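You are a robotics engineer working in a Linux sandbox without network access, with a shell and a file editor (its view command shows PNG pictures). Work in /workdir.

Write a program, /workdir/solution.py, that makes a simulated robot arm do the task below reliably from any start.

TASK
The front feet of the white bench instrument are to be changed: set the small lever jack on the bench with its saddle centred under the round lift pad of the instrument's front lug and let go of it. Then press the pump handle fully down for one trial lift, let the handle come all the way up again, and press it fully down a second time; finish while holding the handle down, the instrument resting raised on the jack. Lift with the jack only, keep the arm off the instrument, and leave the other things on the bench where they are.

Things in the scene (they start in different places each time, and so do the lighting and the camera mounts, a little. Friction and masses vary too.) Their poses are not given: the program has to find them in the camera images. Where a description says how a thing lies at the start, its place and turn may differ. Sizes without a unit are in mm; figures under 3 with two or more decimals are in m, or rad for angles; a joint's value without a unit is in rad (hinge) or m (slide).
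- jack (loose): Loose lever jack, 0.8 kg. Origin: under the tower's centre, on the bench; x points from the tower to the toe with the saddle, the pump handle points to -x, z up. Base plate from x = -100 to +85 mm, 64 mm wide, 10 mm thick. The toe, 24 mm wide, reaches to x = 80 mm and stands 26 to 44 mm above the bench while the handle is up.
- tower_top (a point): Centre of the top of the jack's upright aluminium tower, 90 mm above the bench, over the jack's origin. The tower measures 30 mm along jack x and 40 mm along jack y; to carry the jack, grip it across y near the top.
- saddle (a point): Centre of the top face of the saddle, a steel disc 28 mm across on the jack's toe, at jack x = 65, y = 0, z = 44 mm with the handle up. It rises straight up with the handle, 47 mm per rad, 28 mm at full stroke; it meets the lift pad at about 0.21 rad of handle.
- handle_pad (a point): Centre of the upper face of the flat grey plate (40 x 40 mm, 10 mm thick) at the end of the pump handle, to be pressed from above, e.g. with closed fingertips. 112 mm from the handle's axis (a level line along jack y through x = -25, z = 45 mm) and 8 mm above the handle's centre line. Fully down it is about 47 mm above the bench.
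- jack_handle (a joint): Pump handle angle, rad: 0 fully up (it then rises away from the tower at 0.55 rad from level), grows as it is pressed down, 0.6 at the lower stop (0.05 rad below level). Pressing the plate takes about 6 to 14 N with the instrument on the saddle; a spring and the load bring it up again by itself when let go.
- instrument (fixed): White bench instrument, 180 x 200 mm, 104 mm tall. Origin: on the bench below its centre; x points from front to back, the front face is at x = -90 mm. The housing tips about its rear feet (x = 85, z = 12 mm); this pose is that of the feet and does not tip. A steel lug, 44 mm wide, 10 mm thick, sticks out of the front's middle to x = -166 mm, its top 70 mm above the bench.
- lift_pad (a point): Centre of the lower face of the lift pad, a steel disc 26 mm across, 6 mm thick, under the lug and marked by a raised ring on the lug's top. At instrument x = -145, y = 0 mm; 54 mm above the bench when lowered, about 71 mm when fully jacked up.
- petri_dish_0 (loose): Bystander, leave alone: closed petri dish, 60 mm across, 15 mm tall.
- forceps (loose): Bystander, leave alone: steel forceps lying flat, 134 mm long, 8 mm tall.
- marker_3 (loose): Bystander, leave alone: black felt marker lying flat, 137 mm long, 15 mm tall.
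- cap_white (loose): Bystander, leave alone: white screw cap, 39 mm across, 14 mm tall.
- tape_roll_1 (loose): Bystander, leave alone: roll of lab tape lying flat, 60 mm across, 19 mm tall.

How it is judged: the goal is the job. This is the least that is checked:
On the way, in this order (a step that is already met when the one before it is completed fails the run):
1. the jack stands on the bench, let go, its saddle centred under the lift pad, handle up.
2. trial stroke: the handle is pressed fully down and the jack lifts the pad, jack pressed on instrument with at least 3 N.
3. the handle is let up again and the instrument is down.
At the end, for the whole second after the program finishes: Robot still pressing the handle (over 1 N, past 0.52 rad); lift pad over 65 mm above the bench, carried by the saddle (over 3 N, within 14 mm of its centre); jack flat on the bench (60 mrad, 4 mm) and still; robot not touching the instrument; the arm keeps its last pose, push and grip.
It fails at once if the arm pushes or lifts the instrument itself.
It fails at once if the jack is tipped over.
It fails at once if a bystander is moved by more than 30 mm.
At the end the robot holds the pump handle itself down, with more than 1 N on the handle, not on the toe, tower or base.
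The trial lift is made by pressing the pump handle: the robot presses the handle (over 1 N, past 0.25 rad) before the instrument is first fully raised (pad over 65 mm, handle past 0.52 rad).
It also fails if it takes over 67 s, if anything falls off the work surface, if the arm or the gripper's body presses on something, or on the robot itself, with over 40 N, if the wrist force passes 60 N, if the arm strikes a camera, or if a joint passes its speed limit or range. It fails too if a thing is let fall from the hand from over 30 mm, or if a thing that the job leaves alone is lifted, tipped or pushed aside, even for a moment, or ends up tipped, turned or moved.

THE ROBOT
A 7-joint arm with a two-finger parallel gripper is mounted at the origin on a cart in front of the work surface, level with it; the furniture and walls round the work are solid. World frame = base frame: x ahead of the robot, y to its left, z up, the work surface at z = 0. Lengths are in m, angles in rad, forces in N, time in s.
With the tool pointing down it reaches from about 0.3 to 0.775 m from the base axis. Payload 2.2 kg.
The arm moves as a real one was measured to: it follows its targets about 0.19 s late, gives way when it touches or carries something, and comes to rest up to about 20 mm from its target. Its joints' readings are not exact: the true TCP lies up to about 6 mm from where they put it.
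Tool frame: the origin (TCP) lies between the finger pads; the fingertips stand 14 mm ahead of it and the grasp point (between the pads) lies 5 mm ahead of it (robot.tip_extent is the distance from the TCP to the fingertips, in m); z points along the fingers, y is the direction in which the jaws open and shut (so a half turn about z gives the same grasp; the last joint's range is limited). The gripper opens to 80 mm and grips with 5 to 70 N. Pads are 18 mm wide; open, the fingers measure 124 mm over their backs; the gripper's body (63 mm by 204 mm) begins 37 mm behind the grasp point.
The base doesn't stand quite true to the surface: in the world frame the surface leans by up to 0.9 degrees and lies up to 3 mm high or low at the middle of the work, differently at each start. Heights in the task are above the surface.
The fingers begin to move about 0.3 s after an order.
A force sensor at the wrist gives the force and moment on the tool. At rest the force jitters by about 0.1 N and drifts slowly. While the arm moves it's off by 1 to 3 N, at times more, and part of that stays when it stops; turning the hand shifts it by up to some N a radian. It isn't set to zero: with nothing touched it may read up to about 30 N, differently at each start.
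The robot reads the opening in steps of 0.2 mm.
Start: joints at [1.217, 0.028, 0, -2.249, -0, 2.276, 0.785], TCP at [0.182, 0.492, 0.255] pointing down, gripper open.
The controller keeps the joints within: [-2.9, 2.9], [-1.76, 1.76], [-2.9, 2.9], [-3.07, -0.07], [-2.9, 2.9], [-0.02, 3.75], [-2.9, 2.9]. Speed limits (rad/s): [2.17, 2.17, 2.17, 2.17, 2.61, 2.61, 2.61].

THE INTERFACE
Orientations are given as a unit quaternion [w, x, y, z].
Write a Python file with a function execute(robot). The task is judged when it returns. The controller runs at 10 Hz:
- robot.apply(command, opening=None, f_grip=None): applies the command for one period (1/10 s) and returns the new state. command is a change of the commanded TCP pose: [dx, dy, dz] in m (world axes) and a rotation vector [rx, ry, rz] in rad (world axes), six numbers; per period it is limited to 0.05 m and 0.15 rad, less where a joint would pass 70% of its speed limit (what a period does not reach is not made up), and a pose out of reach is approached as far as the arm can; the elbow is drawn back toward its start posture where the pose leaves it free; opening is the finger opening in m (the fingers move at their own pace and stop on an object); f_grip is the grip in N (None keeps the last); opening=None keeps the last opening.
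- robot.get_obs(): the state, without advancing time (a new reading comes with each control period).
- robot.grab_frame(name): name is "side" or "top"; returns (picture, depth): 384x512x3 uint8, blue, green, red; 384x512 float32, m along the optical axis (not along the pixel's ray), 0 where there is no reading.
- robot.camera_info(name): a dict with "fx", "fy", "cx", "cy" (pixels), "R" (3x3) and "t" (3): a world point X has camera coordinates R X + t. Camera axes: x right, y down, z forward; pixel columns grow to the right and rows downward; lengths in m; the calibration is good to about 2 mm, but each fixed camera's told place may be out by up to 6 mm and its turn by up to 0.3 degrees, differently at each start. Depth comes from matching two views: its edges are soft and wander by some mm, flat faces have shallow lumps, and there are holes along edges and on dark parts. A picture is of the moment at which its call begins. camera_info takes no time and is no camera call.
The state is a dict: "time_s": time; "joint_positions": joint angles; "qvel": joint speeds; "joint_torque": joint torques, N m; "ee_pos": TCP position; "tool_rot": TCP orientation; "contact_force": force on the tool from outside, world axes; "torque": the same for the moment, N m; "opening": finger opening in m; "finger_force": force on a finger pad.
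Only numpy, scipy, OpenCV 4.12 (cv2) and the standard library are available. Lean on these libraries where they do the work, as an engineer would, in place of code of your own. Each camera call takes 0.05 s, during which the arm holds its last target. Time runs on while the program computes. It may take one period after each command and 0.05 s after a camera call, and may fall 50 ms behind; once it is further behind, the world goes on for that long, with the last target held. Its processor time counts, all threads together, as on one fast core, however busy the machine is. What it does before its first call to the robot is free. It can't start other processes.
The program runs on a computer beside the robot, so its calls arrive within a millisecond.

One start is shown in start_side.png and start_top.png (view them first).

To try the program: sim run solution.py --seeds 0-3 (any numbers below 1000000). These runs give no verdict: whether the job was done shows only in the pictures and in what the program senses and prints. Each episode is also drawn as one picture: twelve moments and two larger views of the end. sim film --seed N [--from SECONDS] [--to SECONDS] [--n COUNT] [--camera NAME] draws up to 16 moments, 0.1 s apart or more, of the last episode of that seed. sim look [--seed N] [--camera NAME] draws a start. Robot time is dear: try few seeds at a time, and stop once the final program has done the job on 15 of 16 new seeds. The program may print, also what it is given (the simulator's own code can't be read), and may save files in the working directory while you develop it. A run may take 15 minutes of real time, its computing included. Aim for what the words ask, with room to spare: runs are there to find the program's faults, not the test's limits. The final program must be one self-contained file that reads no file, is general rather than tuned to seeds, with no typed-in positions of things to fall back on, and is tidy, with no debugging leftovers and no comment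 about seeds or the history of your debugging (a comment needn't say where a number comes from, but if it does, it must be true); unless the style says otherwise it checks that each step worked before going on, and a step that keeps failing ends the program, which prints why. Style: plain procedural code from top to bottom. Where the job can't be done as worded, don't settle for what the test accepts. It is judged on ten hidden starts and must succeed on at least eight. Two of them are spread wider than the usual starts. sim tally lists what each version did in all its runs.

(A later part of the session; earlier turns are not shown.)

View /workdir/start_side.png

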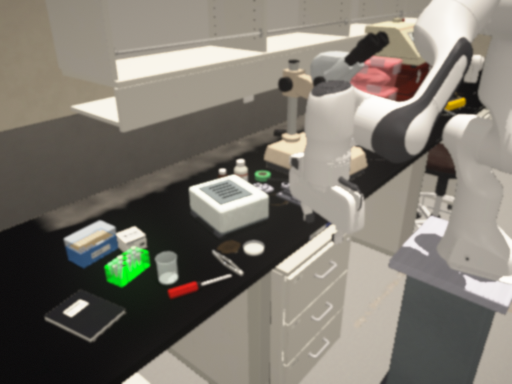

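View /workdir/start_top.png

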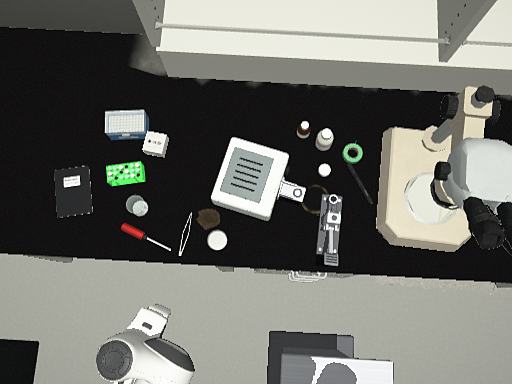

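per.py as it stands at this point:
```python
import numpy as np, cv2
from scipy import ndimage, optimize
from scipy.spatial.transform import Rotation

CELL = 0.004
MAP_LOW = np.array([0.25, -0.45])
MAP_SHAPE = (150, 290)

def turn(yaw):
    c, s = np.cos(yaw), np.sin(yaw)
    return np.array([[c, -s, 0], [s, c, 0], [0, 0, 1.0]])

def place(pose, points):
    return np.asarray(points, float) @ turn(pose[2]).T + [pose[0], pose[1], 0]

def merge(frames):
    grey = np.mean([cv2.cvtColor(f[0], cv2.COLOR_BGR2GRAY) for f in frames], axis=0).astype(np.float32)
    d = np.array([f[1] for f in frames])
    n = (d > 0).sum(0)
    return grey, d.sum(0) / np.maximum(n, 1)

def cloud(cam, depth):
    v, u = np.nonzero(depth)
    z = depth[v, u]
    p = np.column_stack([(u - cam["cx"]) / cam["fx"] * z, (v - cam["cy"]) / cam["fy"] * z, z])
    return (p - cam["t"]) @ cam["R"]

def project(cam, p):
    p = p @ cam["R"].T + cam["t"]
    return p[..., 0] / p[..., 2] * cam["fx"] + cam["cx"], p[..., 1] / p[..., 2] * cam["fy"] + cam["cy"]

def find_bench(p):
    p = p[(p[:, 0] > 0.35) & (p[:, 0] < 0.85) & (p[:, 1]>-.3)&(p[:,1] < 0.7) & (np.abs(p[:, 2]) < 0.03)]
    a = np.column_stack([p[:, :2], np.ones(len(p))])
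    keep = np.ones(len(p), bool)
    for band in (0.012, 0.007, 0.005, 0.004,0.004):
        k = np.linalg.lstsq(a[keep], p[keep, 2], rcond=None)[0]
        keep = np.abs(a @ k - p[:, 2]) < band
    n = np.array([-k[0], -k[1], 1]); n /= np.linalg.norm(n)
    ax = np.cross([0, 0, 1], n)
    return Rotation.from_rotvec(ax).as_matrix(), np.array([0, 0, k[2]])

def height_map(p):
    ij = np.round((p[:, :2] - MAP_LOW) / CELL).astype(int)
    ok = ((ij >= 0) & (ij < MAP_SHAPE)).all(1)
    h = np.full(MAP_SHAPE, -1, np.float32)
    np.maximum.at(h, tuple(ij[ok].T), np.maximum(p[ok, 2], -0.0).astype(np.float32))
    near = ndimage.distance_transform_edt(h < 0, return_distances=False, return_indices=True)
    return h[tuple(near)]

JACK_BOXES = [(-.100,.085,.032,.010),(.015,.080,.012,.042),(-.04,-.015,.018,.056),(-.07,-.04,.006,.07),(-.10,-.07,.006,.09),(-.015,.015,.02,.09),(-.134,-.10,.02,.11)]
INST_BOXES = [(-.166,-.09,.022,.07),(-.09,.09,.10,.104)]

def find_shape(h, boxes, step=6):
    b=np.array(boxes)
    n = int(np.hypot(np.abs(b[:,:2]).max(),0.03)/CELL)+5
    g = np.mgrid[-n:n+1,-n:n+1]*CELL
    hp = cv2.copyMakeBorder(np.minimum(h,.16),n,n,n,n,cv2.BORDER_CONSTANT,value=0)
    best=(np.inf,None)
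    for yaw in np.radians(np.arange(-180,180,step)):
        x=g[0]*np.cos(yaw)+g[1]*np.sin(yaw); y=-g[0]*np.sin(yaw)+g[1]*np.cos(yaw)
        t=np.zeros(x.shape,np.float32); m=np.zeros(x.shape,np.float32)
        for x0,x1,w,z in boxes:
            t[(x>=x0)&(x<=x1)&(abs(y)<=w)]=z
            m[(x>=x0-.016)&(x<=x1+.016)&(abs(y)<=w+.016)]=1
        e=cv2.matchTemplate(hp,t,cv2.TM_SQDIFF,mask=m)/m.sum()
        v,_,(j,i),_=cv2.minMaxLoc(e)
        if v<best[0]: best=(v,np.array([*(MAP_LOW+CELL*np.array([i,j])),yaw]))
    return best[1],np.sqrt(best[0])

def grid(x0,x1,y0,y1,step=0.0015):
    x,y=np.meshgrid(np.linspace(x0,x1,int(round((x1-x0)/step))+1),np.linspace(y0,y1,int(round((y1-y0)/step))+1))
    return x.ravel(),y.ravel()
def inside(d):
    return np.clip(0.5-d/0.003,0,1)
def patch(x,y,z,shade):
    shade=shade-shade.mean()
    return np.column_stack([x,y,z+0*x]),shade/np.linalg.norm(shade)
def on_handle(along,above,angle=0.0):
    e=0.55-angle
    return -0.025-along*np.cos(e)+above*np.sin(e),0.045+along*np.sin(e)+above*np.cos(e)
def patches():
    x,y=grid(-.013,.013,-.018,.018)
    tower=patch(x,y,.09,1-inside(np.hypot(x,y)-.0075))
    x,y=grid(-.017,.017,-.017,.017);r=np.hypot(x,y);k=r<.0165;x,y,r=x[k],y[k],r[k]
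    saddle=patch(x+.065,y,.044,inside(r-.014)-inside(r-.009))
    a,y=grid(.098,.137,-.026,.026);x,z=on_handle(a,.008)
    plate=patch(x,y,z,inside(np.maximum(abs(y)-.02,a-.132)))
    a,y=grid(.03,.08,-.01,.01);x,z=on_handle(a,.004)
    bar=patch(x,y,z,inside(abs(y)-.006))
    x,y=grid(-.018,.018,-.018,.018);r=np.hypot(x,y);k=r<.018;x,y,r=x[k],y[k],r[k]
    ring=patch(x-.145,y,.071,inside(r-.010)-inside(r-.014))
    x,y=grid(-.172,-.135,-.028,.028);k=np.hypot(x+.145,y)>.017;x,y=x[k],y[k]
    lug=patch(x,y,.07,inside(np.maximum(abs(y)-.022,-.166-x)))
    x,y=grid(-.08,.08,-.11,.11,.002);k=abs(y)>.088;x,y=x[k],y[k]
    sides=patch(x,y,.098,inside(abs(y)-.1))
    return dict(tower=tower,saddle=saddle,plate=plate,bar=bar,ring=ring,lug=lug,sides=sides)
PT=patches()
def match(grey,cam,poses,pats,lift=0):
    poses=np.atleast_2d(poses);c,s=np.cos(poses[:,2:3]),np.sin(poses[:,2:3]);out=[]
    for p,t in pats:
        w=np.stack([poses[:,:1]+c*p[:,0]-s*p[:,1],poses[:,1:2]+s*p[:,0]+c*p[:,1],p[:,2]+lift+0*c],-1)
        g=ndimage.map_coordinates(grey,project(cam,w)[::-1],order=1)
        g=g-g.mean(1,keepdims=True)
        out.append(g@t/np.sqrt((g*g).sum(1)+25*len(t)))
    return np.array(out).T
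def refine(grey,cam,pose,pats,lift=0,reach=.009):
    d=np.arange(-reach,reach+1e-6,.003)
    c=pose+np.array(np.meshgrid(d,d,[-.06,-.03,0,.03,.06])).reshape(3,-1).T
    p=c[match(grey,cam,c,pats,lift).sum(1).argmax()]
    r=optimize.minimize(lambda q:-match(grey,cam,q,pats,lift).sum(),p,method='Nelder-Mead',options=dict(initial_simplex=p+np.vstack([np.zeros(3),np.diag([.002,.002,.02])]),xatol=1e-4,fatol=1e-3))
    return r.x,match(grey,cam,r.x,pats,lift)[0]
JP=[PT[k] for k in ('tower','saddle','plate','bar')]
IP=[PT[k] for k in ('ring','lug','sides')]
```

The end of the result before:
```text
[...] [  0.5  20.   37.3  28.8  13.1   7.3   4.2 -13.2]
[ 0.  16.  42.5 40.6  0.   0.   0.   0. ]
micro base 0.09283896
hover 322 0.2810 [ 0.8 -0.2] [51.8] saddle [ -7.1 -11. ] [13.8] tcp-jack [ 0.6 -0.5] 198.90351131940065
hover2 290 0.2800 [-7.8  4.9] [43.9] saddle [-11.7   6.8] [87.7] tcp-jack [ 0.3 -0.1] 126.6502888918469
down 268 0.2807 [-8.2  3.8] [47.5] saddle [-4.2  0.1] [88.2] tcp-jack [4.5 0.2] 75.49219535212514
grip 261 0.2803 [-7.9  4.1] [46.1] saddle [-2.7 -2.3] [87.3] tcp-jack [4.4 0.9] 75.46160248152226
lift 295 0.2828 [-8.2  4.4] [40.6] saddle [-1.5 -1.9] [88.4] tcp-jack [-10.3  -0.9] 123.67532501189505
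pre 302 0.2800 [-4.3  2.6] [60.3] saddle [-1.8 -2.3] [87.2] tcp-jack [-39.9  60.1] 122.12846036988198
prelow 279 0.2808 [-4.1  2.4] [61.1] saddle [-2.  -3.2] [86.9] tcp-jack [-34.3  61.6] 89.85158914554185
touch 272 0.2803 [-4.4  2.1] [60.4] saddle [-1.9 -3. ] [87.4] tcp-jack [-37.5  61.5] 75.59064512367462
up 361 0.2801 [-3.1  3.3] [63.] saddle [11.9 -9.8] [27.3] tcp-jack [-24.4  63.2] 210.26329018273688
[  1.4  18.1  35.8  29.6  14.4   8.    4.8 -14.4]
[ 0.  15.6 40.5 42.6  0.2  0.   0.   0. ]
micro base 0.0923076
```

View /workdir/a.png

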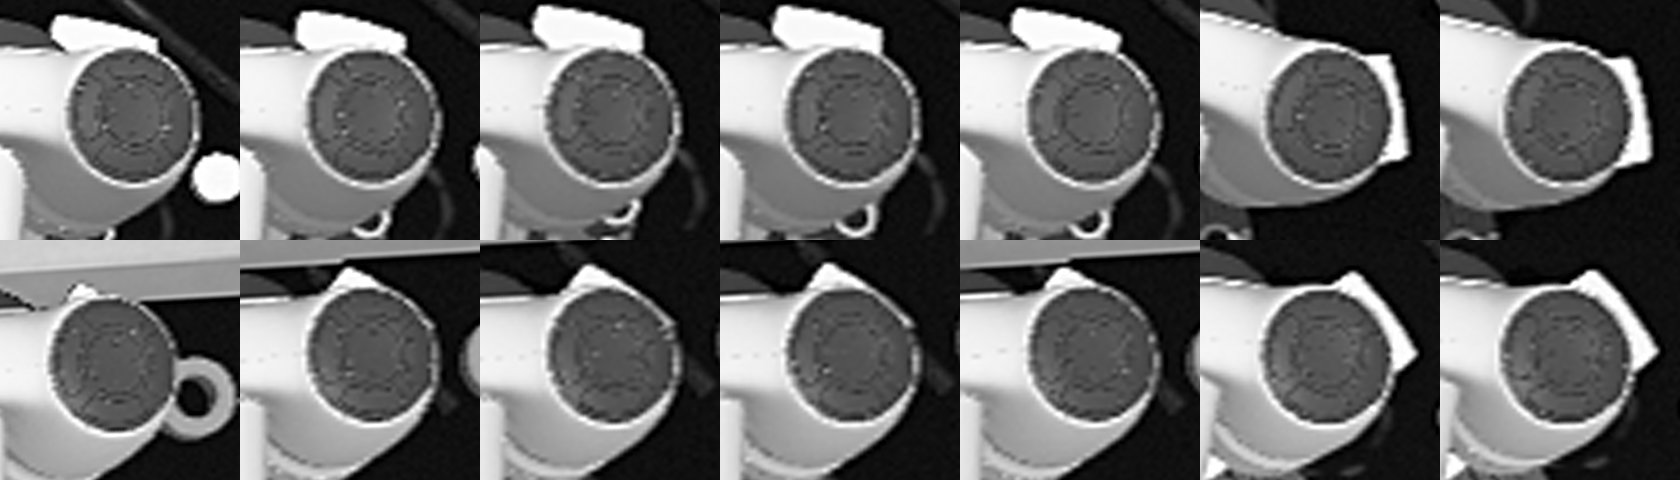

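```bash
cd /workdir; cat > v7.py <<'E'
from per import *
import pickle,glob
np.set_printoptions(linewidth=250,suppress=True,precision=1)
rows=[]
for f in sorted(glob.glob('data/e1_*')):
    d=pickle.load(open(f,'rb'));cam=d['cam'];row=[]
    for n,(top,side,(p,r),ob) in d['pics'].items():
        g,dep=merge([top]);P=cloud(cam,dep)
        c=p+r.apply([0,0,-.277]);b=np.arctan2(p[1],p[0])
        Q=(P-c)@turn(b);k=(np.hypot(Q[:,0],Q[:,1])<.02)&(Q[:,2]>-.03)
        pl=np.linalg.lstsq(np.c_[Q[k,:2],np.ones(k.sum())],Q[k,2],rcond=None)[0]
        def mk(a,bb,sl=0):
            t=np.linspace(0,2*np.pi,72,endpoint=False);pts=[];sh=[]
            for dr,s in ((-.005,0),(-.003,0),(0,1)):
                x=(a+dr)*np.cos(t);pts.append(np.c_[x,(bb+dr)*np.sin(t),sl*x]);sh.append(s+0*t)
            pts=np.vstack(pts);return patch(pts[:,0],pts[:,1],pts[:,2],np.hstack(sh))
        q,s=refine(g,cam,np.r_[c[:2],b],[mk(.033,.034)],lift=c[2],reach=.018)
        o=optimize.minimize(lambda z:-match(g,cam,np.r_[z[:2]/1e3,b],[mk(z[2]/1e3,z[3]/1e3)],c[2]).sum(),np.r_[q[:2]*1e3,33,34],method='Nelder-Mead',options=dict(initial_simplex=np.r_[q[:2]*1e3,33,34]+np.vstack([np.zeros(4),np.eye(4)])))
        print(n,pl*[100,100,1000],(q[:2]-c[:2])*1e3,s*100,o.x-np.r_[c[:2]*1e3,0,0],o.fun)
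E
python3 v7.py
```

```text
hover [-17.7   1.3  -2.6] [-5.6  5.3] [82.8] [-5.8  5.2 33.1 34.8] -0.8510707316876047
hover2 [-16.5   1.5  -3.3] [-5.2  5.2] [88.8] [-5.4  5.3 33.5 34.2] -0.883224427077077
down [-8.7 12.1 -3. ] [-5.7  5.3] [89.3] [-6.   5.3 33.3 34.4] -0.8936710059529899
grip [-14.6   0.3  -3.4] [-5.7  5. ] [90.1] [-5.9  5.2 33.3 34.3] -0.8991551749415546
lift [-15.2   3.9  -0.3] [-5.2  4.6] [87.2] [-5.5  4.8 33.3 34.5] -0.8683330627306043
pre [-20.4   3.6  -3.2] [-5.4  4.7] [91.8] [-5.5  4.8 33.1 35.2] -0.9401298748690755
prelow [-11.    2.1  -3. ] [-5.5  4.6] [91.4] [-5.5  4.7 33.5 34.7] -0.9335461170089342
touch [-21.6   3.2  -3.4] [-5.5  4.6] [92.9] [-5.6  4.9 33.3 35. ] -0.9417938734945915
up [-13.    0.5  -4. ] [-4.9  4.4] [87.8] [-5.   4.6 34.2 34.9] -0.9474675538410338
hover [-19.4   8.3   4.1] [ 1.7 -1.5] [69.4] [ 1.4 -1.8 32.6 34.9] -0.729605759016903
hover2 [-12.2   3.8   2.9] [ 1.8 -1.5] [77.3] [ 1.4 -1.5 32.8 34.7] -0.7967126242339887
down [-17.8   4.2   3.6] [ 1.5 -1.9] [79.6] [ 1.2 -1.9 32.9 35. ] -0.8219327643847654
grip [-12.6   2.9   3.6] [ 1.6 -1.9] [77.9] [ 1.4 -1.9 33.  34.6] -0.783125461185855
lift [-14.4   4.7   5.7] [ 1.8 -2.1] [68.5] [ 1.4 -2.2 32.6 35.1] -0.7117586701957925
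pre [-21.7  -1.9   2.7] [ 2.4 -1.7] [81.2] [ 2.3 -1.8 34.3 35.3] -0.9312094727112026
prelow [-21.    4.    3.7] [ 2.3 -1.9] [82.1] [ 2.2 -2.  34.3 35.2] -0.9241862066301617
touch [-25.7  -4.3   3. ] [ 2.3 -2.1] [86.3] [ 2.1 -2.1 34.1 35.3] -0.9327082471977889
up [-11.5  -3.2   3.1] [ 2.6 -1.8] [78.8] [ 2.7 -2.  34.9 35.2] -0.9390843773207329
```

```bash
cd /workdir; cat > solution.py <<'E'
"""Set the lever jack under the instrument's lift pad, make a trial lift, lift again and hold.

All poses are in the bench frame as the top camera sees it, with z = 0 on the bench.
A thing's pose is (x, y, yaw); the hand's is (x, y, z, tilt about x, tilt about y, yaw).
"""
import cv2
import numpy as np
from scipy import ndimage, optimize
from scipy.spatial.transform import Rotation

# Outlines as boxes in each thing's own frame: (x from, x to, half width, top).
JACK_BOXES = [(-0.100, 0.085, 0.032, 0.010), (0.015, 0.080, 0.012, 0.044),
              (-0.040, -0.015, 0.018, 0.056), (-0.070, -0.040, 0.006, 0.070),
              (-0.100, -0.070, 0.006, 0.090), (-0.015, 0.015, 0.020, 0.090),
              (-0.134, -0.100, 0.020, 0.112)]
INSTRUMENT_BOXES = [(-0.166, -0.090, 0.022, 0.070), (-0.090, 0.090, 0.100, 0.104)]
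SADDLE = np.array([0.065, 0.0, 0.044])
LIFT_PAD = np.array([-0.145, 0.0, 0.054])
TOWER_WIDTH = 0.040
HANDLE_SLOPE = 0.55
HANDLE_STOP = 0.60

# Room the job needs round the placed jack: (x from, x to, half width, underside).
ROOM_NEEDED = [(-0.160, 0.085, 0.032, 0.000),    # base plate sliding in
               (-0.075, 0.015, 0.062, 0.055),    # open fingers
               (-0.095, 0.032, 0.102, 0.100),    # hand over the tower
               (-0.170, -0.070, 0.102, 0.080),   # hand over the handle
               (-0.200, -0.100, 0.020, 0.080)]   # handle before sliding in

# Height map of the arm's reach.
CELL = 0.004
MAP_CORNER = np.array([0.28, -0.40])
MAP_SHAPE = (145, 275)

# The arm.
PERIOD = 0.1
LAG_WEIGHTS = np.array([0.0, 0.16, 0.42, 0.42])  # share of the latest targets in the hand's pose
SAG_GAIN = 0.35
CAP_ABOVE_TCP = 0.277                            # dark round cap on top of the wrist
CAP_RADIUS = 0.034
HALF_FINGER = 0.009
OPEN = 0.080
GRIP_FORCE = 60.0

# The job.
PARK = np.array([0.27, 0.22, 0.19])              # here the arm hides nothing from the top camera
TRAVEL_HEIGHT = 0.175
GRIP_HEIGHT = 0.079
RUN_IN = 0.060                                   # straight slide under the lug
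SKIM = 0.003                                     # jack above the bench during that slide
CENTRED = 0.004
PRESS_RADIUS = 0.114
PRESS_START = -0.12                              # handle angle at which the fingers are still clear
PRESS_LIMIT = 32.0
RAISED = 0.012


# ---------------------------------------------------------------- geometry

def wrap(angle):
    return (angle + np.pi) % (2 * np.pi) - np.pi


def turn(yaw):
    return Rotation.from_euler("z", yaw).as_matrix()


def to_bench(pose, points):
    return np.asarray(points) @ turn(pose[2]).T + [pose[0], pose[1], 0.0]


def to_local(pose, points):
    return (points - [pose[0], pose[1], 0.0]) @ turn(pose[2])


def box_distance(points, box):
    """Level distance of points from a box, negative inside it."""
    x0, x1, half_width, _ = box
    return np.max([x0 - points[:, 0], points[:, 0] - x1, np.abs(points[:, 1]) - half_width], axis=0)


def on_handle(along, above, angle=0.0):
    """Jack x and z of a point fixed to the pump handle."""
    c, s = np.cos(HANDLE_SLOPE - angle), np.sin(HANDLE_SLOPE - angle)
    return -0.025 - along * c + above * s, 0.045 + along * s + above * c


def jack_under(pad, heading, short=0.0):
    """The jack's pose with its saddle under the pad, or `short` of it."""
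    origin = pad - turn(heading) @ [SADDLE[0] + short, 0.0, 0.0]
    return np.array([origin[0], origin[1], heading])


# ---------------------------------------------------------------- markings
# A marking is a set of surface points with the zero-mean pattern of brightness expected there.

def mesh(x0, x1, y0, y1, step=0.0015):
    x, y = np.meshgrid(np.linspace(x0, x1, round((x1 - x0) / step) + 1),
                       np.linspace(y0, y1, round((y1 - y0) / step) + 1))
    return x.ravel(), y.ravel()


def disc(radius):
    x, y = mesh(-radius, radius, -radius, radius)
    r = np.hypot(x, y)
    return x[r <= radius], y[r <= radius], r[r <= radius]


def within(distance, limit):
    """1 below the limit and 0 above it, blurred over about a pixel."""
    return np.clip(0.5 + (limit - distance) / 0.003, 0.0, 1.0)


def marking(x, y, z, brightness):
    pattern = brightness - brightness.mean()
    return np.column_stack(np.broadcast_arrays(x, y, z)), pattern / np.linalg.norm(pattern)


def saddle_marking():
    x, y, r = disc(0.0165)
    return marking(x + SADDLE[0], y, SADDLE[2], within(r, 0.014) - within(r, 0.009))


def jack_markings():
    """Tower top, handle bar, ribbed plate and rear screws: what the lug never hides."""
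    x, y = mesh(-0.013, 0.013, -0.018, 0.018)
    tower = marking(x, y, 0.090, -within(np.hypot(x, y), 0.0075))
    along, y = mesh(0.030, 0.080, -0.010, 0.010)
    x, z = on_handle(along, 0.004)
    bar = marking(x, y, z, within(np.abs(y), 0.006))
    along, y = mesh(0.095, 0.129, -0.019, 0.019)
    x, z = on_handle(along, 0.008)
    ribs = within(np.abs((along - 0.107) % 0.010 - 0.005), 0.002)
    plate = marking(x, y, z, -ribs * within(np.abs(y), 0.016) * within(np.abs(along - 0.112), 0.015))
    x, y, r = disc(0.008)
    screws = marking(np.r_[x, x] - 0.085, np.r_[y - 0.0225, y + 0.0225], 0.012, within(np.r_[r, r], 0.0045))
    return [tower, bar, plate, screws]


def instrument_markings():
    """The ring on the lug, the lug's outline and the vent slots in the lid."""
    x, y, r = disc(0.018)
    ring = marking(x + LIFT_PAD[0], y, 0.071, within(r, 0.010) - within(r, 0.014))
    x, y = mesh(-0.172, -0.135, -0.028, 0.028)
    off_ring = np.hypot(x - LIFT_PAD[0], y) > 0.017
    x, y = x[off_ring], y[off_ring]
    lug = marking(x, y, 0.070, within(np.abs(y), 0.022) * within(-x, 0.166))
    x, y = mesh(-0.015, 0.035, -0.062, 0.062, 0.002)
    slots = within(np.abs((y + 0.010) % 0.020 - 0.010), 0.0025) * within(np.abs(y), 0.050)
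    return [ring, lug, marking(x, y, 0.105, -slots)]


def cap_marking():
    """The wrist cap's bright rim round its dark face, which slopes down away from the base."""
    angle, r = np.meshgrid(np.radians(np.arange(0, 360, 5)), CAP_RADIUS - np.array([0.0, 0.003, 0.005]))
    x, y = (r * np.cos(angle)).ravel(), (r * np.sin(angle)).ravel()
    return marking(x, y, -0.17 * x, (r == CAP_RADIUS).ravel().astype(float))


# ---------------------------------------------------------------- seeing

def look(robot, camera, frames=2):
    """Average some top frames: brightness, and a point for every pixel (NaN where there is no depth)."""
    pictures, depths = zip(*[robot.grab_frame("top") for _ in range(frames)])
    grey = np.mean([cv2.cvtColor(p, cv2.COLOR_BGR2GRAY) for p in pictures], axis=0)
    readings = np.count_nonzero(depths, axis=0)
    depth = np.where(readings > 0, np.sum(depths, axis=0) / np.maximum(readings, 1), np.nan)
    v, u = np.indices(depth.shape)
    rays = np.dstack([(u - camera["cx"]) / camera["fx"], (v - camera["cy"]) / camera["fy"], np.ones(depth.shape)])
    return grey, (rays * depth[..., None] - camera["t"]) @ camera["R"]


def project(camera, points):
    p = points @ camera["R"].T + camera["t"]
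    return (p[..., 0] / p[..., 2] * camera["fx"] + camera["cx"],
            p[..., 1] / p[..., 2] * camera["fy"] + camera["cy"])


def map_cells(points):
    """The points that lie over the height map, and their cells."""
    points = points[np.isfinite(points[..., 2])]
    cells = np.round((points[:, :2] - MAP_CORNER) / CELL).astype(int)
    on_map = ((cells >= 0) & (cells < MAP_SHAPE)).all(axis=1)
    return points[on_map], cells[on_map]


def find_bench(cloud):
    """Rotation and origin of the bench frame in the world, from a trimmed plane fit."""
    points, _ = map_cells(cloud)
    terms = np.column_stack([points[:, :2], np.ones(len(points))])
    plane = np.zeros(3)
    for band in (0.030, 0.012, 0.007, 0.005, 0.004):
        near = np.abs(terms @ plane - points[:, 2]) < band
        plane = np.linalg.lstsq(terms[near], points[near, 2], rcond=None)[0]
    return Rotation.from_rotvec([plane[1], -plane[0], 0.0]).as_matrix(), np.array([0.0, 0.0, plane[2]])


def height_map(cloud):
    points, cells = map_cells(cloud)
    heights = np.full(MAP_SHAPE, -1.0, np.float32)
    np.maximum.at(heights, tuple(cells.T), np.clip(points[:, 2], 0.0, 0.16).astype(np.float32))
    nearest = ndimage.distance_transform_edt(heights < 0, return_distances=False, return_indices=True)
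    return heights[tuple(nearest)]


def find_outline(heights, boxes):
    """Rough pose at which the boxes, with a rim of bare bench, best match the height map."""
    rim = 0.016
    n = int((np.abs(np.array(boxes)[:, :2]).max() + rim) / CELL) + 2
    size = (2 * n + 1, 2 * n + 1)
    offsets = np.column_stack([np.indices(size).reshape(2, -1).T - n, np.zeros(size[0] * size[1])]) * CELL
    padded = np.pad(heights, n)
    best_error, best_pose = np.inf, None
    for yaw in np.radians(np.arange(-180, 180, 6)):
        local = offsets @ turn(yaw)
        distances = np.array([box_distance(local, box) for box in boxes]).reshape(-1, *size)
        tops = np.max([box[3] * (d <= 0) for box, d in zip(boxes, distances)], axis=0).astype(np.float32)
        mask = (distances.min(axis=0) <= rim).astype(np.float32)
        errors = cv2.matchTemplate(padded, tops, cv2.TM_SQDIFF, mask=mask) / mask.sum()
        error, _, (column, row), _ = cv2.minMaxLoc(errors)
        if error < best_error:
            best_error, best_pose = error, np.r_[MAP_CORNER + CELL * np.array([row, column]), yaw]
    return best_pose


def correlation(grey, camera, poses, markings, lift):
    """For each pose, the mean correlation of the picture with the markings."""
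    x, y, yaw = np.atleast_2d(poses).T[..., None]
    c, s = np.cos(yaw), np.sin(yaw)
    total = 0.0
    for points, pattern in markings:
        px, py, pz = points.T
        placed = np.stack(np.broadcast_arrays(x + c * px - s * py, y + s * px + c * py, pz + lift), axis=-1)
        seen = ndimage.map_coordinates(grey, project(camera, placed)[::-1], order=1)
        total = total + seen @ pattern / np.sqrt((seen.var(axis=1) + 25.0) * len(pattern))
    return total / len(markings)


def fit_markings(grey, camera, guess, markings, reach=0.012, lift=0.0, turning=True):
    """The pose near the guess that fits the markings best, and its correlation."""
    shifts = np.arange(-reach, reach + 1e-6, 0.003)
    turns = np.linspace(-0.09, 0.09, 7) if turning else [0.0]
    poses = guess + np.array(np.meshgrid(shifts, shifts, turns)).reshape(3, -1).T
    start = poses[correlation(grey, camera, poses, markings, lift).argmax()]
    scale = np.array([0.002, 0.002, 0.02 * turning])
    fit = optimize.minimize(lambda step: -correlation(grey, camera, start + step * scale, markings, lift)[0],
                            np.zeros(3), method="Nelder-Mead",
                            options={"initial_simplex": np.eye(4, 3, -1), "xatol": 0.03, "fatol": 1e-3})
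    return start + fit.x * scale, -fit.fun


def top_height(cloud, pose, box):
    """Median height of what is seen in a box, leaving out the arm above it; NaN if it is hidden."""
    local = to_local(pose, cloud[np.abs(cloud[..., 2] - box[3]) < 0.035])
    heights = local[box_distance(local, box) < 0, 2]
    return np.median(heights) if len(heights) >= 10 else np.nan


def pad_level(cloud, instrument):
    """A height that rises as the lift pad does: the lid's front, scaled by its lever about the rear feet."""
    return top_height(cloud, instrument, (-0.075, -0.035, 0.080, 0.110)) * 0.230 / 0.140


def pixels_of(camera, shape, pose, boxes, margin):
    mask = np.zeros(shape, np.uint8)
    for x0, x1, half_width, top in boxes:
        corners = [(x, y, z) for x in (x0, x1) for y in (-half_width, half_width) for z in (max(top - 0.1, 0), top)]
        pixels = np.column_stack(project(camera, to_bench(pose, corners)))
        cv2.fillConvexPoly(mask, cv2.convexHull(np.round(pixels).astype(np.int32)), 1)
    return ndimage.binary_dilation(mask, iterations=margin)


def other_things(grey, cloud, camera, jack, instrument):
    """Points on everything but the jack and the instrument. Thin steel shows by its brightness only."""
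    def clear_of_both(margin):
        return ~(pixels_of(camera, grey.shape, jack, JACK_BOXES, margin)
                 | pixels_of(camera, grey.shape, instrument, INSTRUMENT_BOXES, margin))

    white = np.percentile(grey[pixels_of(camera, grey.shape, instrument, INSTRUMENT_BOXES, 1)], 80)
    tall = (cloud[..., 2] > 0.009) & clear_of_both(6)
    bright = (grey > 0.55 * white) & (cloud[..., 2] > -0.010) & clear_of_both(2)
    points, _ = map_cells(cloud[ndimage.binary_opening(tall) | bright])
    points[:, 2] = np.maximum(points[:, 2], 0.008)
    return points


def survey(robot):
    """Find the bench, the jack, the instrument and whatever else stands about."""
    for _ in range(3):
        camera = robot.camera_info("top")
        grey, cloud = look(robot, camera, frames=4)
        axes, origin = find_bench(cloud)
        camera = dict(camera, R=camera["R"] @ axes, t=camera["t"] + camera["R"] @ origin)
        cloud = (cloud - origin) @ axes
        heights = height_map(cloud)
        jack, jack_fit = fit_markings(grey, camera, find_outline(heights, JACK_BOXES),
                                      jack_markings() + [saddle_marking()])
        instrument, instrument_fit = fit_markings(grey, camera, find_outline(heights, INSTRUMENT_BOXES),
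                                                  instrument_markings())
        print(f"jack at {jack.round(3)} (fit {jack_fit:.2f}), "
              f"instrument at {instrument.round(3)} (fit {instrument_fit:.2f})")
        if min(jack_fit, instrument_fit) > 0.5:
            return {"axes": axes, "origin": origin, "camera": camera, "jack": jack, "instrument": instrument,
                    "pad": to_bench(instrument, LIFT_PAD), "pad_level": pad_level(cloud, instrument),
                    "others": other_things(grey, cloud, camera, jack, instrument)}
    raise RuntimeError("the jack and the instrument were not both found in the top view")


# ---------------------------------------------------------------- planning

def choose_heading(scene):
    """The way in under the lug that keeps clear of other things and is otherwise square to the instrument."""
    near = scene["others"][np.linalg.norm(scene["others"] - scene["pad"], axis=1) < 0.35]
    choices = []
    for skew in np.radians(np.arange(-33, 34, 3)):
        heading = scene["instrument"][2] + skew
        local = to_local(jack_under(scene["pad"], heading), near)
        gap = min(box_distance(local[local[:, 2] > box[3]], box).min(initial=0.015) for box in ROOM_NEEDED)
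        choices.append((gap - 0.01 * abs(skew), gap, skew, heading))
    _, gap, skew, heading = max(choices)
    print(f"going in {np.degrees(skew):.0f} deg off square, with {gap * 1000:.0f} mm or more to other things")
    return heading


def carry_lift(scene, start, end):
    """How high to lift the jack so that it passes over whatever lies between two poses."""
    x, y = mesh(-0.166, 0.090, -0.100, 0.100, 0.005)
    outline = np.column_stack([x, y, np.full(len(x), 0.104)])
    outline = outline[np.min([box_distance(outline, box) for box in INSTRUMENT_BOXES], axis=0) <= 0]
    points = np.vstack([scene["others"], to_bench(scene["instrument"], outline)])
    points = points[points[:, 2] < 0.13]
    highest = 0.020
    for share in np.linspace(0.15, 0.9, 12):
        local = to_local(start + share * (end - start), points)
        highest = local[box_distance(local, JACK_BOXES[0]) < 0.012, 2].max(initial=highest)
    return highest + 0.022


def hand_yaw(arm, jack_yaw):
    """Of the two hand turns that put the jaws across the jack, the one nearer to the present one."""
    return arm["goal"][5] + wrap(2 * (jack_yaw - arm["goal"][5])) / 2


# ---------------------------------------------------------------- moving

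def orientation(pose):
    return Rotation.from_rotvec([pose[3], pose[4], 0.0]) * Rotation.from_euler("xz", [np.pi, pose[5]])


def read_hand(arm, state):
    rotation = arm["axes"].T @ Rotation.from_quat(state["tool_rot"], scalar_first=True).as_matrix()
    yaw = arm["goal"][5] + wrap(np.arctan2(rotation[1, 0], rotation[0, 0]) - arm["goal"][5])
    position = arm["axes"].T @ (state["ee_pos"] - arm["origin"])
    arm["pose"] = np.r_[position, rotation[1, 2], -rotation[0, 2], yaw]
    arm["force"] = arm["axes"].T @ state["contact_force"]
    arm["opening"] = state["opening"]


def start_arm(robot, scene):
    arm = {"robot": robot, "axes": scene["axes"], "origin": scene["origin"], "goal": np.zeros(6), "sag": np.zeros(6)}
    read_hand(arm, robot.get_obs())
    arm["goal"] = arm["pose"].copy()
    arm["targets"] = np.tile(arm["pose"], (len(LAG_WEIGHTS), 1))
    return arm


def step(arm, yielding=False, **fingers):
    """One period towards arm["goal"].

    The hand's sag (what it falls short of its targets, lag apart) is tracked and made up for.
    When yielding, the vertical sag is left alone, so that the arm presses like a spring.
    """
    target, last = arm["goal"] - arm["sag"], arm["targets"][0]
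    shift = target[:3] - last[:3]
    spin = (orientation(target) * orientation(last).inv()).as_rotvec()
    read_hand(arm, arm["robot"].apply(np.r_[arm["axes"] @ shift, arm["axes"] @ spin], **fingers))
    arm["targets"] = np.vstack([target, arm["targets"][:-1]])
    change = SAG_GAIN * (arm["pose"] - LAG_WEIGHTS @ arm["targets"] - arm["sag"])
    if yielding:
        change[2] = 0.0
    arm["sag"] += change


def stop_yielding(arm):
    """Take the height at which the hand stands as its goal, without changing the target."""
    arm["sag"][2] += arm["pose"][2] - arm["goal"][2]
    arm["goal"][2] = arm["pose"][2]


def move(arm, position, yaw=None, speed=0.25, force_limit=np.inf, **fingers):
    """A smooth straight move with the hand upright. False if it was stopped by a change of force."""
    start, force = arm["goal"].copy(), arm["force"]
    way = np.r_[position, 0.0, 0.0, start[5] if yaw is None else yaw] - start
    duration = 0.3 + max(np.linalg.norm(way[:3]) / speed, abs(way[5]) / 0.7)
    for u in np.linspace(0.0, 1.0, round(duration / PERIOD) + 1)[1:]:
        arm["goal"] = start + way * u * u * (3 - 2 * u)
        step(arm, **fingers)
        if np.linalg.norm(arm["force"] - force) > force_limit:
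            arm["goal"][:3] = arm["pose"][:3]
            return False
    return True


def settle(arm, tolerance, timeout=1.2):
    for count in range(round(timeout / PERIOD)):
        step(arm)
        if count >= 2 and np.linalg.norm(arm["pose"][:3] - arm["goal"][:3]) < tolerance:
            return


def work_fingers(arm, opening):
    """Open or shut the fingers and wait until they stand still."""
    for count in range(20):
        before = arm["opening"]
        step(arm, yielding=True, opening=opening, f_grip=GRIP_FORCE)
        if count >= 5 and abs(arm["opening"] - before) < 0.0005:
            return


def align_arm_with_camera(arm, camera):
    """Find the wrist cap in the top view and shift the arm's readings to agree with it."""
    for _ in range(2):
        grey, cloud = look(arm["robot"], camera)
        read_hand(arm, arm["robot"].get_obs())
        expected = arm["pose"][:3] - orientation(arm["pose"]).apply([0.0, 0.0, CAP_ABOVE_TCP])
        cap, height = np.r_[expected[:2], np.arctan2(expected[1], expected[0])], expected[2]
        for reach in (0.021, 0.003):
            cap, fit = fit_markings(grey, camera, cap, [cap_marking()], reach, lift=height, turning=False)
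            height = np.nan_to_num(top_height(cloud, cap, (-0.016, 0.016, 0.016, height)), nan=height)
        error = np.r_[cap[:2], height] - expected
        print(f"the camera sees the wrist {(error * 1000).round(1)} mm from its reading (fit {fit:.2f})")
        if fit > 0.5 and np.linalg.norm(error) < 0.025:
            arm["origin"] = arm["origin"] - arm["axes"] @ error
            for key in ("pose", "goal", "targets"):
                arm[key][..., :3] += error
            return
    print("the wrist cap was not made out; going by the joint readings")


# ---------------------------------------------------------------- placing the jack

def grip_tower(arm, scene, jack):
    """Come down on the tower and shut the fingers across it. False if they did not get hold of it."""
    move(arm, [jack[0], jack[1], TRAVEL_HEIGHT], hand_yaw(arm, jack[2]), opening=OPEN)
    settle(arm, 0.003, timeout=0.8)
    align_arm_with_camera(arm, scene["camera"])
    move(arm, [jack[0], jack[1], GRIP_HEIGHT + 0.040], speed=0.15)
    if not move(arm, [jack[0], jack[1], GRIP_HEIGHT], speed=0.05, force_limit=8.0):
        print("the fingers met something on the way down")
        return False
    settle(arm, 0.002)
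    work_fingers(arm, 0.0)
    print(f"the fingers shut to {arm['opening'] * 1000:.1f} mm")
    return abs(arm["opening"] - TOWER_WIDTH) < 0.004


def take_weight(arm):
    """Ease the jack just off the bench and return its weight."""
    height, force = arm["pose"][2], arm["force"][2]
    for _ in range(25):
        arm["goal"][2] += 0.002 if force - arm["force"][2] < 5.0 else 0.001
        step(arm, yielding=True)
        if arm["pose"][2] > height + 0.001 and force - arm["force"][2] > 4.0:
            break
    stop_yielding(arm)
    return force - arm["force"][2]


def set_down(arm, weight):
    """Lower the jack until the bench has taken its weight."""
    force = arm["force"][2]
    for _ in range(50):
        if arm["force"][2] - force > 0.75 * weight:
            return
        arm["goal"][2] -= 0.0012
        step(arm, yielding=True)
    raise RuntimeError("the bench was not felt under the jack")


def saddle_from_hand(arm, scene, heading, standing):
    """Level offset from the hand to the saddle of the held jack, as the camera sees it."""
    nominal = turn(heading)[:2, 0] * SADDLE[0]
    for _ in range(2):
        grey, _ = look(arm["robot"], scene["camera"])
        read_hand(arm, arm["robot"].get_obs())
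        hand = arm["pose"]
        jack, fit = fit_markings(grey, scene["camera"], np.r_[hand[:2], heading], [saddle_marking()],
                                 reach=0.009, lift=hand[2] - standing, turning=False)
        error = jack[:2] - hand[:2]
        print(f"the saddle is {(error * 1000).round(1)} mm from its place in the hand (fit {fit:.2f})")
        if fit > 0.55 and np.linalg.norm(error) < 0.012:
            return nominal + error
    return nominal


def bring_under_lug(arm, scene, jack, heading):
    """Take the gripped jack to the front of the lug, slide it in and stand it there."""
    standing = arm["pose"][2]
    weight = take_weight(arm)
    if weight < 4.0:
        print("the jack's weight was not felt in the hand")
        return
    swing = wrap(heading - jack[2])
    yaw = arm["goal"][5] + swing
    front = jack_under(scene["pad"], jack[2] + swing, RUN_IN)
    if np.linalg.norm((to_bench(jack, SADDLE) - scene["pad"])[:2]) > 0.040:
        height = standing + carry_lift(scene, jack, front)
        move(arm, [jack[0], jack[1], height], speed=0.10)
        settle(arm, 0.008)
        move(arm, [front[0], front[1], height], yaw, speed=0.12)
        settle(arm, 0.004)
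    move(arm, [front[0], front[1], standing + SKIM], yaw, speed=0.05)
    settle(arm, 0.0015)

    end = scene["pad"][:2] - saddle_from_hand(arm, scene, heading, standing)
    if move(arm, [end[0], end[1], standing + SKIM], speed=0.035, force_limit=7.0):
        settle(arm, 0.001)
    else:
        print("the jack met something on its way in")
        move(arm, [front[0], front[1], standing + SKIM], speed=0.05)
    set_down(arm, weight)


def let_go(arm):
    """Open the hand and raise it. Returns where the hand was."""
    where = arm["pose"][:2].copy()
    work_fingers(arm, OPEN)
    stop_yielding(arm)
    if arm["opening"] < OPEN - 0.010:
        raise RuntimeError("the fingers did not open")
    move(arm, [*arm["goal"][:2], TRAVEL_HEIGHT], speed=0.15)
    return where


def inspect(arm, scene, guess):
    """Stand aside and look: the jack's pose, the saddle's distance from the pad, and whether all is at rest."""
    move(arm, PARK, speed=0.30)
    for _ in range(3):
        settle(arm, 0.020)
        grey, cloud = look(arm["robot"], scene["camera"], frames=3)
        jack, fit = fit_markings(grey, scene["camera"], guess, jack_markings())
        miss = np.linalg.norm((to_bench(jack, SADDLE) - scene["pad"])[:2])
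        plate_x, plate_z = on_handle(0.112, 0.008)
        handle_low = plate_z - top_height(cloud, jack, (plate_x - 0.009, plate_x + 0.009, 0.012, plate_z))
        rise = pad_level(cloud, scene["instrument"]) - scene["pad_level"]
        print(f"saddle {miss * 1000:.1f} mm from the pad's centre (fit {fit:.2f}), "
              f"handle {handle_low * 1000:.1f} mm low, pad {rise * 1000:.1f} mm up")
        if fit > 0.45 and handle_low < 0.010 and rise < 0.005:
            return jack, miss
    raise RuntimeError("the jack was not seen standing with its handle up and the instrument down")


def place_jack(arm, scene):
    jack, heading = scene["jack"], choose_heading(scene)
    for _ in range(3):
        if grip_tower(arm, scene, jack):
            hand_turn = arm["goal"][5]
            bring_under_lug(arm, scene, jack, heading)
            jack = np.r_[arm["pose"][:2], jack[2] + arm["goal"][5] - hand_turn]
        let_go(arm)
        jack, miss = inspect(arm, scene, jack)
        if miss < CENTRED:
            return jack
    raise RuntimeError("the saddle could not be centred under the lift pad")


# ---------------------------------------------------------------- pumping

def press_arc(arm, jack):
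    """Handle angles, and the hand positions that keep the fingertips' outer edge on one spot of the plate."""
    angles = np.linspace(PRESS_START, HANDLE_STOP + 0.1, 50)
    x, z = on_handle(PRESS_RADIUS, 0.008, angles)
    return angles, to_bench(jack, np.column_stack([x + HALF_FINGER, 0 * x, z + arm["robot"].tip_extent]))


def follow_arc(arm, arc, climb):
    """Change the height target for one period, and steer for the arc at the height the hand is coming to."""
    before = arm["pose"][2]
    arm["goal"][2] += climb
    step(arm, yielding=True)
    coming = arm["pose"][2] + 3.0 * (arm["pose"][2] - before)
    arm["goal"][:2] = [np.interp(-coming, -arc[:, 2], arc[:, axis]) for axis in (0, 1)]


def press_handle(arm, scene, jack):
    """Press the handle until it stands on its stop. True if that has raised the instrument."""
    angles, arc = press_arc(arm, jack)
    move(arm, [*arc[0, :2], TRAVEL_HEIGHT], hand_yaw(arm, jack[2]), opening=0.0)
    move(arm, arc[0], speed=0.08)
    settle(arm, 0.002)
    free, heights, angle = arm["force"][2], [], PRESS_START
    for _ in range(80):
        follow_arc(arm, arc, -0.0035 if angle < 0.45 else -0.002)
        heights.append(arm["pose"][2])
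        angle = np.interp(-heights[-1], -arc[:, 2], angles)
        stalled = angle > 0.5 and heights[-4] - heights[-1] < 0.0012
        if stalled or arm["force"][2] - free > PRESS_LIMIT:
            break
    for _ in range(5):
        follow_arc(arm, arc, 0.0)
    _, cloud = look(arm["robot"], scene["camera"], frames=3)
    rise = pad_level(cloud, scene["instrument"]) - scene["pad_level"]
    push = arm["force"][2] - free
    print(f"handle at about {angle:.2f} rad under {push:.1f} N, pad {rise * 1000:.1f} mm up")
    return stalled and push > 4.0 and rise > RAISED


def release_handle(arm, jack):
    """Let the handle ride up under the fingertips, then lift them clear."""
    _, arc = press_arc(arm, jack)
    for _ in range(60):
        follow_arc(arm, arc, 0.004)
        if arm["pose"][2] > arc[0, 2] - 0.008:
            move(arm, [*arm["goal"][:2], TRAVEL_HEIGHT], speed=0.12)
            return
    raise RuntimeError("the hand did not come up from the handle")


def pump(arm, scene, jack):
    """One trial lift, then a second lift that is held."""
    lifts = 0
    for _ in range(3):
        lifts += press_handle(arm, scene, jack)
        if lifts == 2:
            return
        release_handle(arm, jack)
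        jack, miss = inspect(arm, scene, jack)
        if miss > 2 * CENTRED:
            raise RuntimeError("the jack has shifted from under the lift pad")
    raise RuntimeError("pressing the handle did not raise the instrument fully twice")


def execute(robot):
    try:
        scene = survey(robot)
        arm = start_arm(robot, scene)
        jack = place_jack(arm, scene)
        pump(arm, scene, jack)
        print("Done: holding the handle down, with the instrument raised on the jack.")
    except RuntimeError as reason:
        print(f"Stopped: {reason}.")
E
cat > off.py <<'E'
import solution as S,pickle,glob,time,numpy as np,cv2
class R:
    def __init__(s,d): s.d=d;s.k=0
    def camera_info(s,n): return s.d['top_info']
    def grab_frame(s,n): s.k+=1;return s.d['top'][s.k%4]
ims=[]
for f in sorted(glob.glob('data/g_*')):
    d=pickle.load(open(f,'rb'));t=time.process_time();sc=S.survey(R(d));h=S.choose_heading(sc)
    fr=S.jack_under(sc['pad'],h,.06)
    g,c=S.look(R(d),sc['camera'],4)
    px,pz=S.on_handle(.112,.008)
    print('   lift',S.carry_lift(sc,sc['jack'],fr),time.process_time()-t,[round(S.correlation(g,sc['camera'],sc['jack'],[m],0)[0],2) for m in S.jack_markings()],[round(S.correlation(g,sc['camera'],sc['instrument'],[m],0)[0],2) for m in S.instrument_markings()],pz-S.top_height(c,sc['jack'],(px-.009,px+.009,.012,pz)))
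    im=cv2.resize(d['top'][0][0],None,fx=3,fy=3)
    for u,v in zip(*S.project(sc['camera'],sc['others'])): im[int(v*3+1),int(u*3+1)]=(0,0,255)
    for p in (S.jack_under(sc['pad'],h),fr,sc['jack']):
        q=np.column_stack(S.project(sc['camera'],S.to_bench(p,[(-.1,-.032,.005),(.085,-.032,.005),(.085,.032,.005),(-.1,.032,.005)])))
        cv2.polylines(im,[(q*3+1).round().astype('i4')],True,(0,255,0))
    ims.append(im[380:850,650:1200])
for k in range(0,len(ims),12):
    L=ims[k:k+12];L+=[0*ims[0]]*(-len(L)%4)
    cv2.imwrite('a%d.png'%(k//12),np.vstack([np.hstack(L[i:i+4]) for i in range(0,len(L),4)]))
E
python3 off.py
```

View /workdir/a0.png

```text
jack at [0.567 0.038 0.65 ] (fit 0.61), instrument at [0.688 0.319 0.94 ] (fit 0.93)
going in 0 deg off square, with 15 mm or more to other things
   lift 0.041999999999999996 1.0981174130000002 [np.float64(0.81), np.float64(0.93), np.float64(-0.07), np.float64(0.63)] [np.float64(0.85), np.float64(0.96), np.float64(0.96)] -0.0008843491078319443
jack at [ 0.522 -0.041 -0.165] (fit 0.69), instrument at [0.579 0.307 1.228] (fit 0.93)
going in 0 deg off square, with 15 mm or more to other things
   lift 0.041999999999999996 1.048596447 [np.float64(0.84), np.float64(0.86), np.float64(0.07), np.float64(0.82)] [np.float64(0.88), np.float64(0.97), np.float64(0.93)] -0.0012808431348211025
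jack at [ 0.556  0.022 -0.007] (fit 0.68), instrument at [0.626 0.355 1.174] (fit 0.91)
going in 0 deg off square, with 15 mm or more to other things
   lift 0.041999999999999996 0.9810193079999996 [np.float64(0.93), np.float64(0.94), np.float64(-0.23), np.float64(0.81)] [np.float64(0.83), np.float64(0.94), np.float64(0.95)] -0.0007647484081564904
jack at [0.523 0.079 0.261] (fit 0.60), instrument at [0.632 0.444 1.396] (fit 0.92)
going in 0 deg off square, with 15 mm or more to other things
   lift 0.041999999999999996 1.0287696259999999 [np.float64(0.84), np.float64(0.82), np.float64(-0.13), np.float64(0.68)] [np.float64(0.86), np.float64(0.97), np.float64(0.95)] -0.0008677152919653458
jack at [0.584 0.022 0.153] (fit 0.65), instrument at [0.688 0.327 0.977] (fit 0.94)
going in 0 deg off square, with 15 mm or more to other things
   lift 0.041999999999999996 1.0552496490000003 [np.float64(0.85), np.float64(0.86), np.float64(0.01), np.float64(0.72)] [np.float64(0.88), np.float64(0.97), np.float64(0.97)] 0.00014368911804917006
jack at [ 0.483  0.02  -0.052] (fit 0.63), instrument at [0.68  0.348 0.99 ] (fit 0.93)
going in 0 deg off square, with 15 mm or more to other things
   lift 0.041999999999999996 1.003309325000001 [np.float64(0.92), np.float64(0.8), np.float64(-0.18), np.float64(0.77)] [np.float64(0.87), np.float64(0.97), np.float64(0.95)] 0.002203874217009502
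jack at [0.547 0.029 0.802] (fit 0.62), instrument at [0.641 0.355 1.087] (fit 0.92)
going in 0 deg off square, with 15 mm or more to other things
   lift 0.041999999999999996 1.018337763 [np.float64(0.86), np.float64(0.88), np.float64(-0.12), np.float64(0.65)] [np.float64(0.83), np.float64(0.96), np.float64(0.95)] -0.0008885884847419229
jack at [0.537 0.022 0.683] (fit 0.60), instrument at [0.616 0.432 1.059] (fit 0.92)
going in 9 deg off square, with 8 mm or more to other things
   lift 0.041999999999999996 0.9857476110000007 [np.float64(0.87), np.float64(0.9), np.float64(-0.18), np.float64(0.61)] [np.float64(0.85), np.float64(0.96), np.float64(0.96)] -0.0008773466122452694
```

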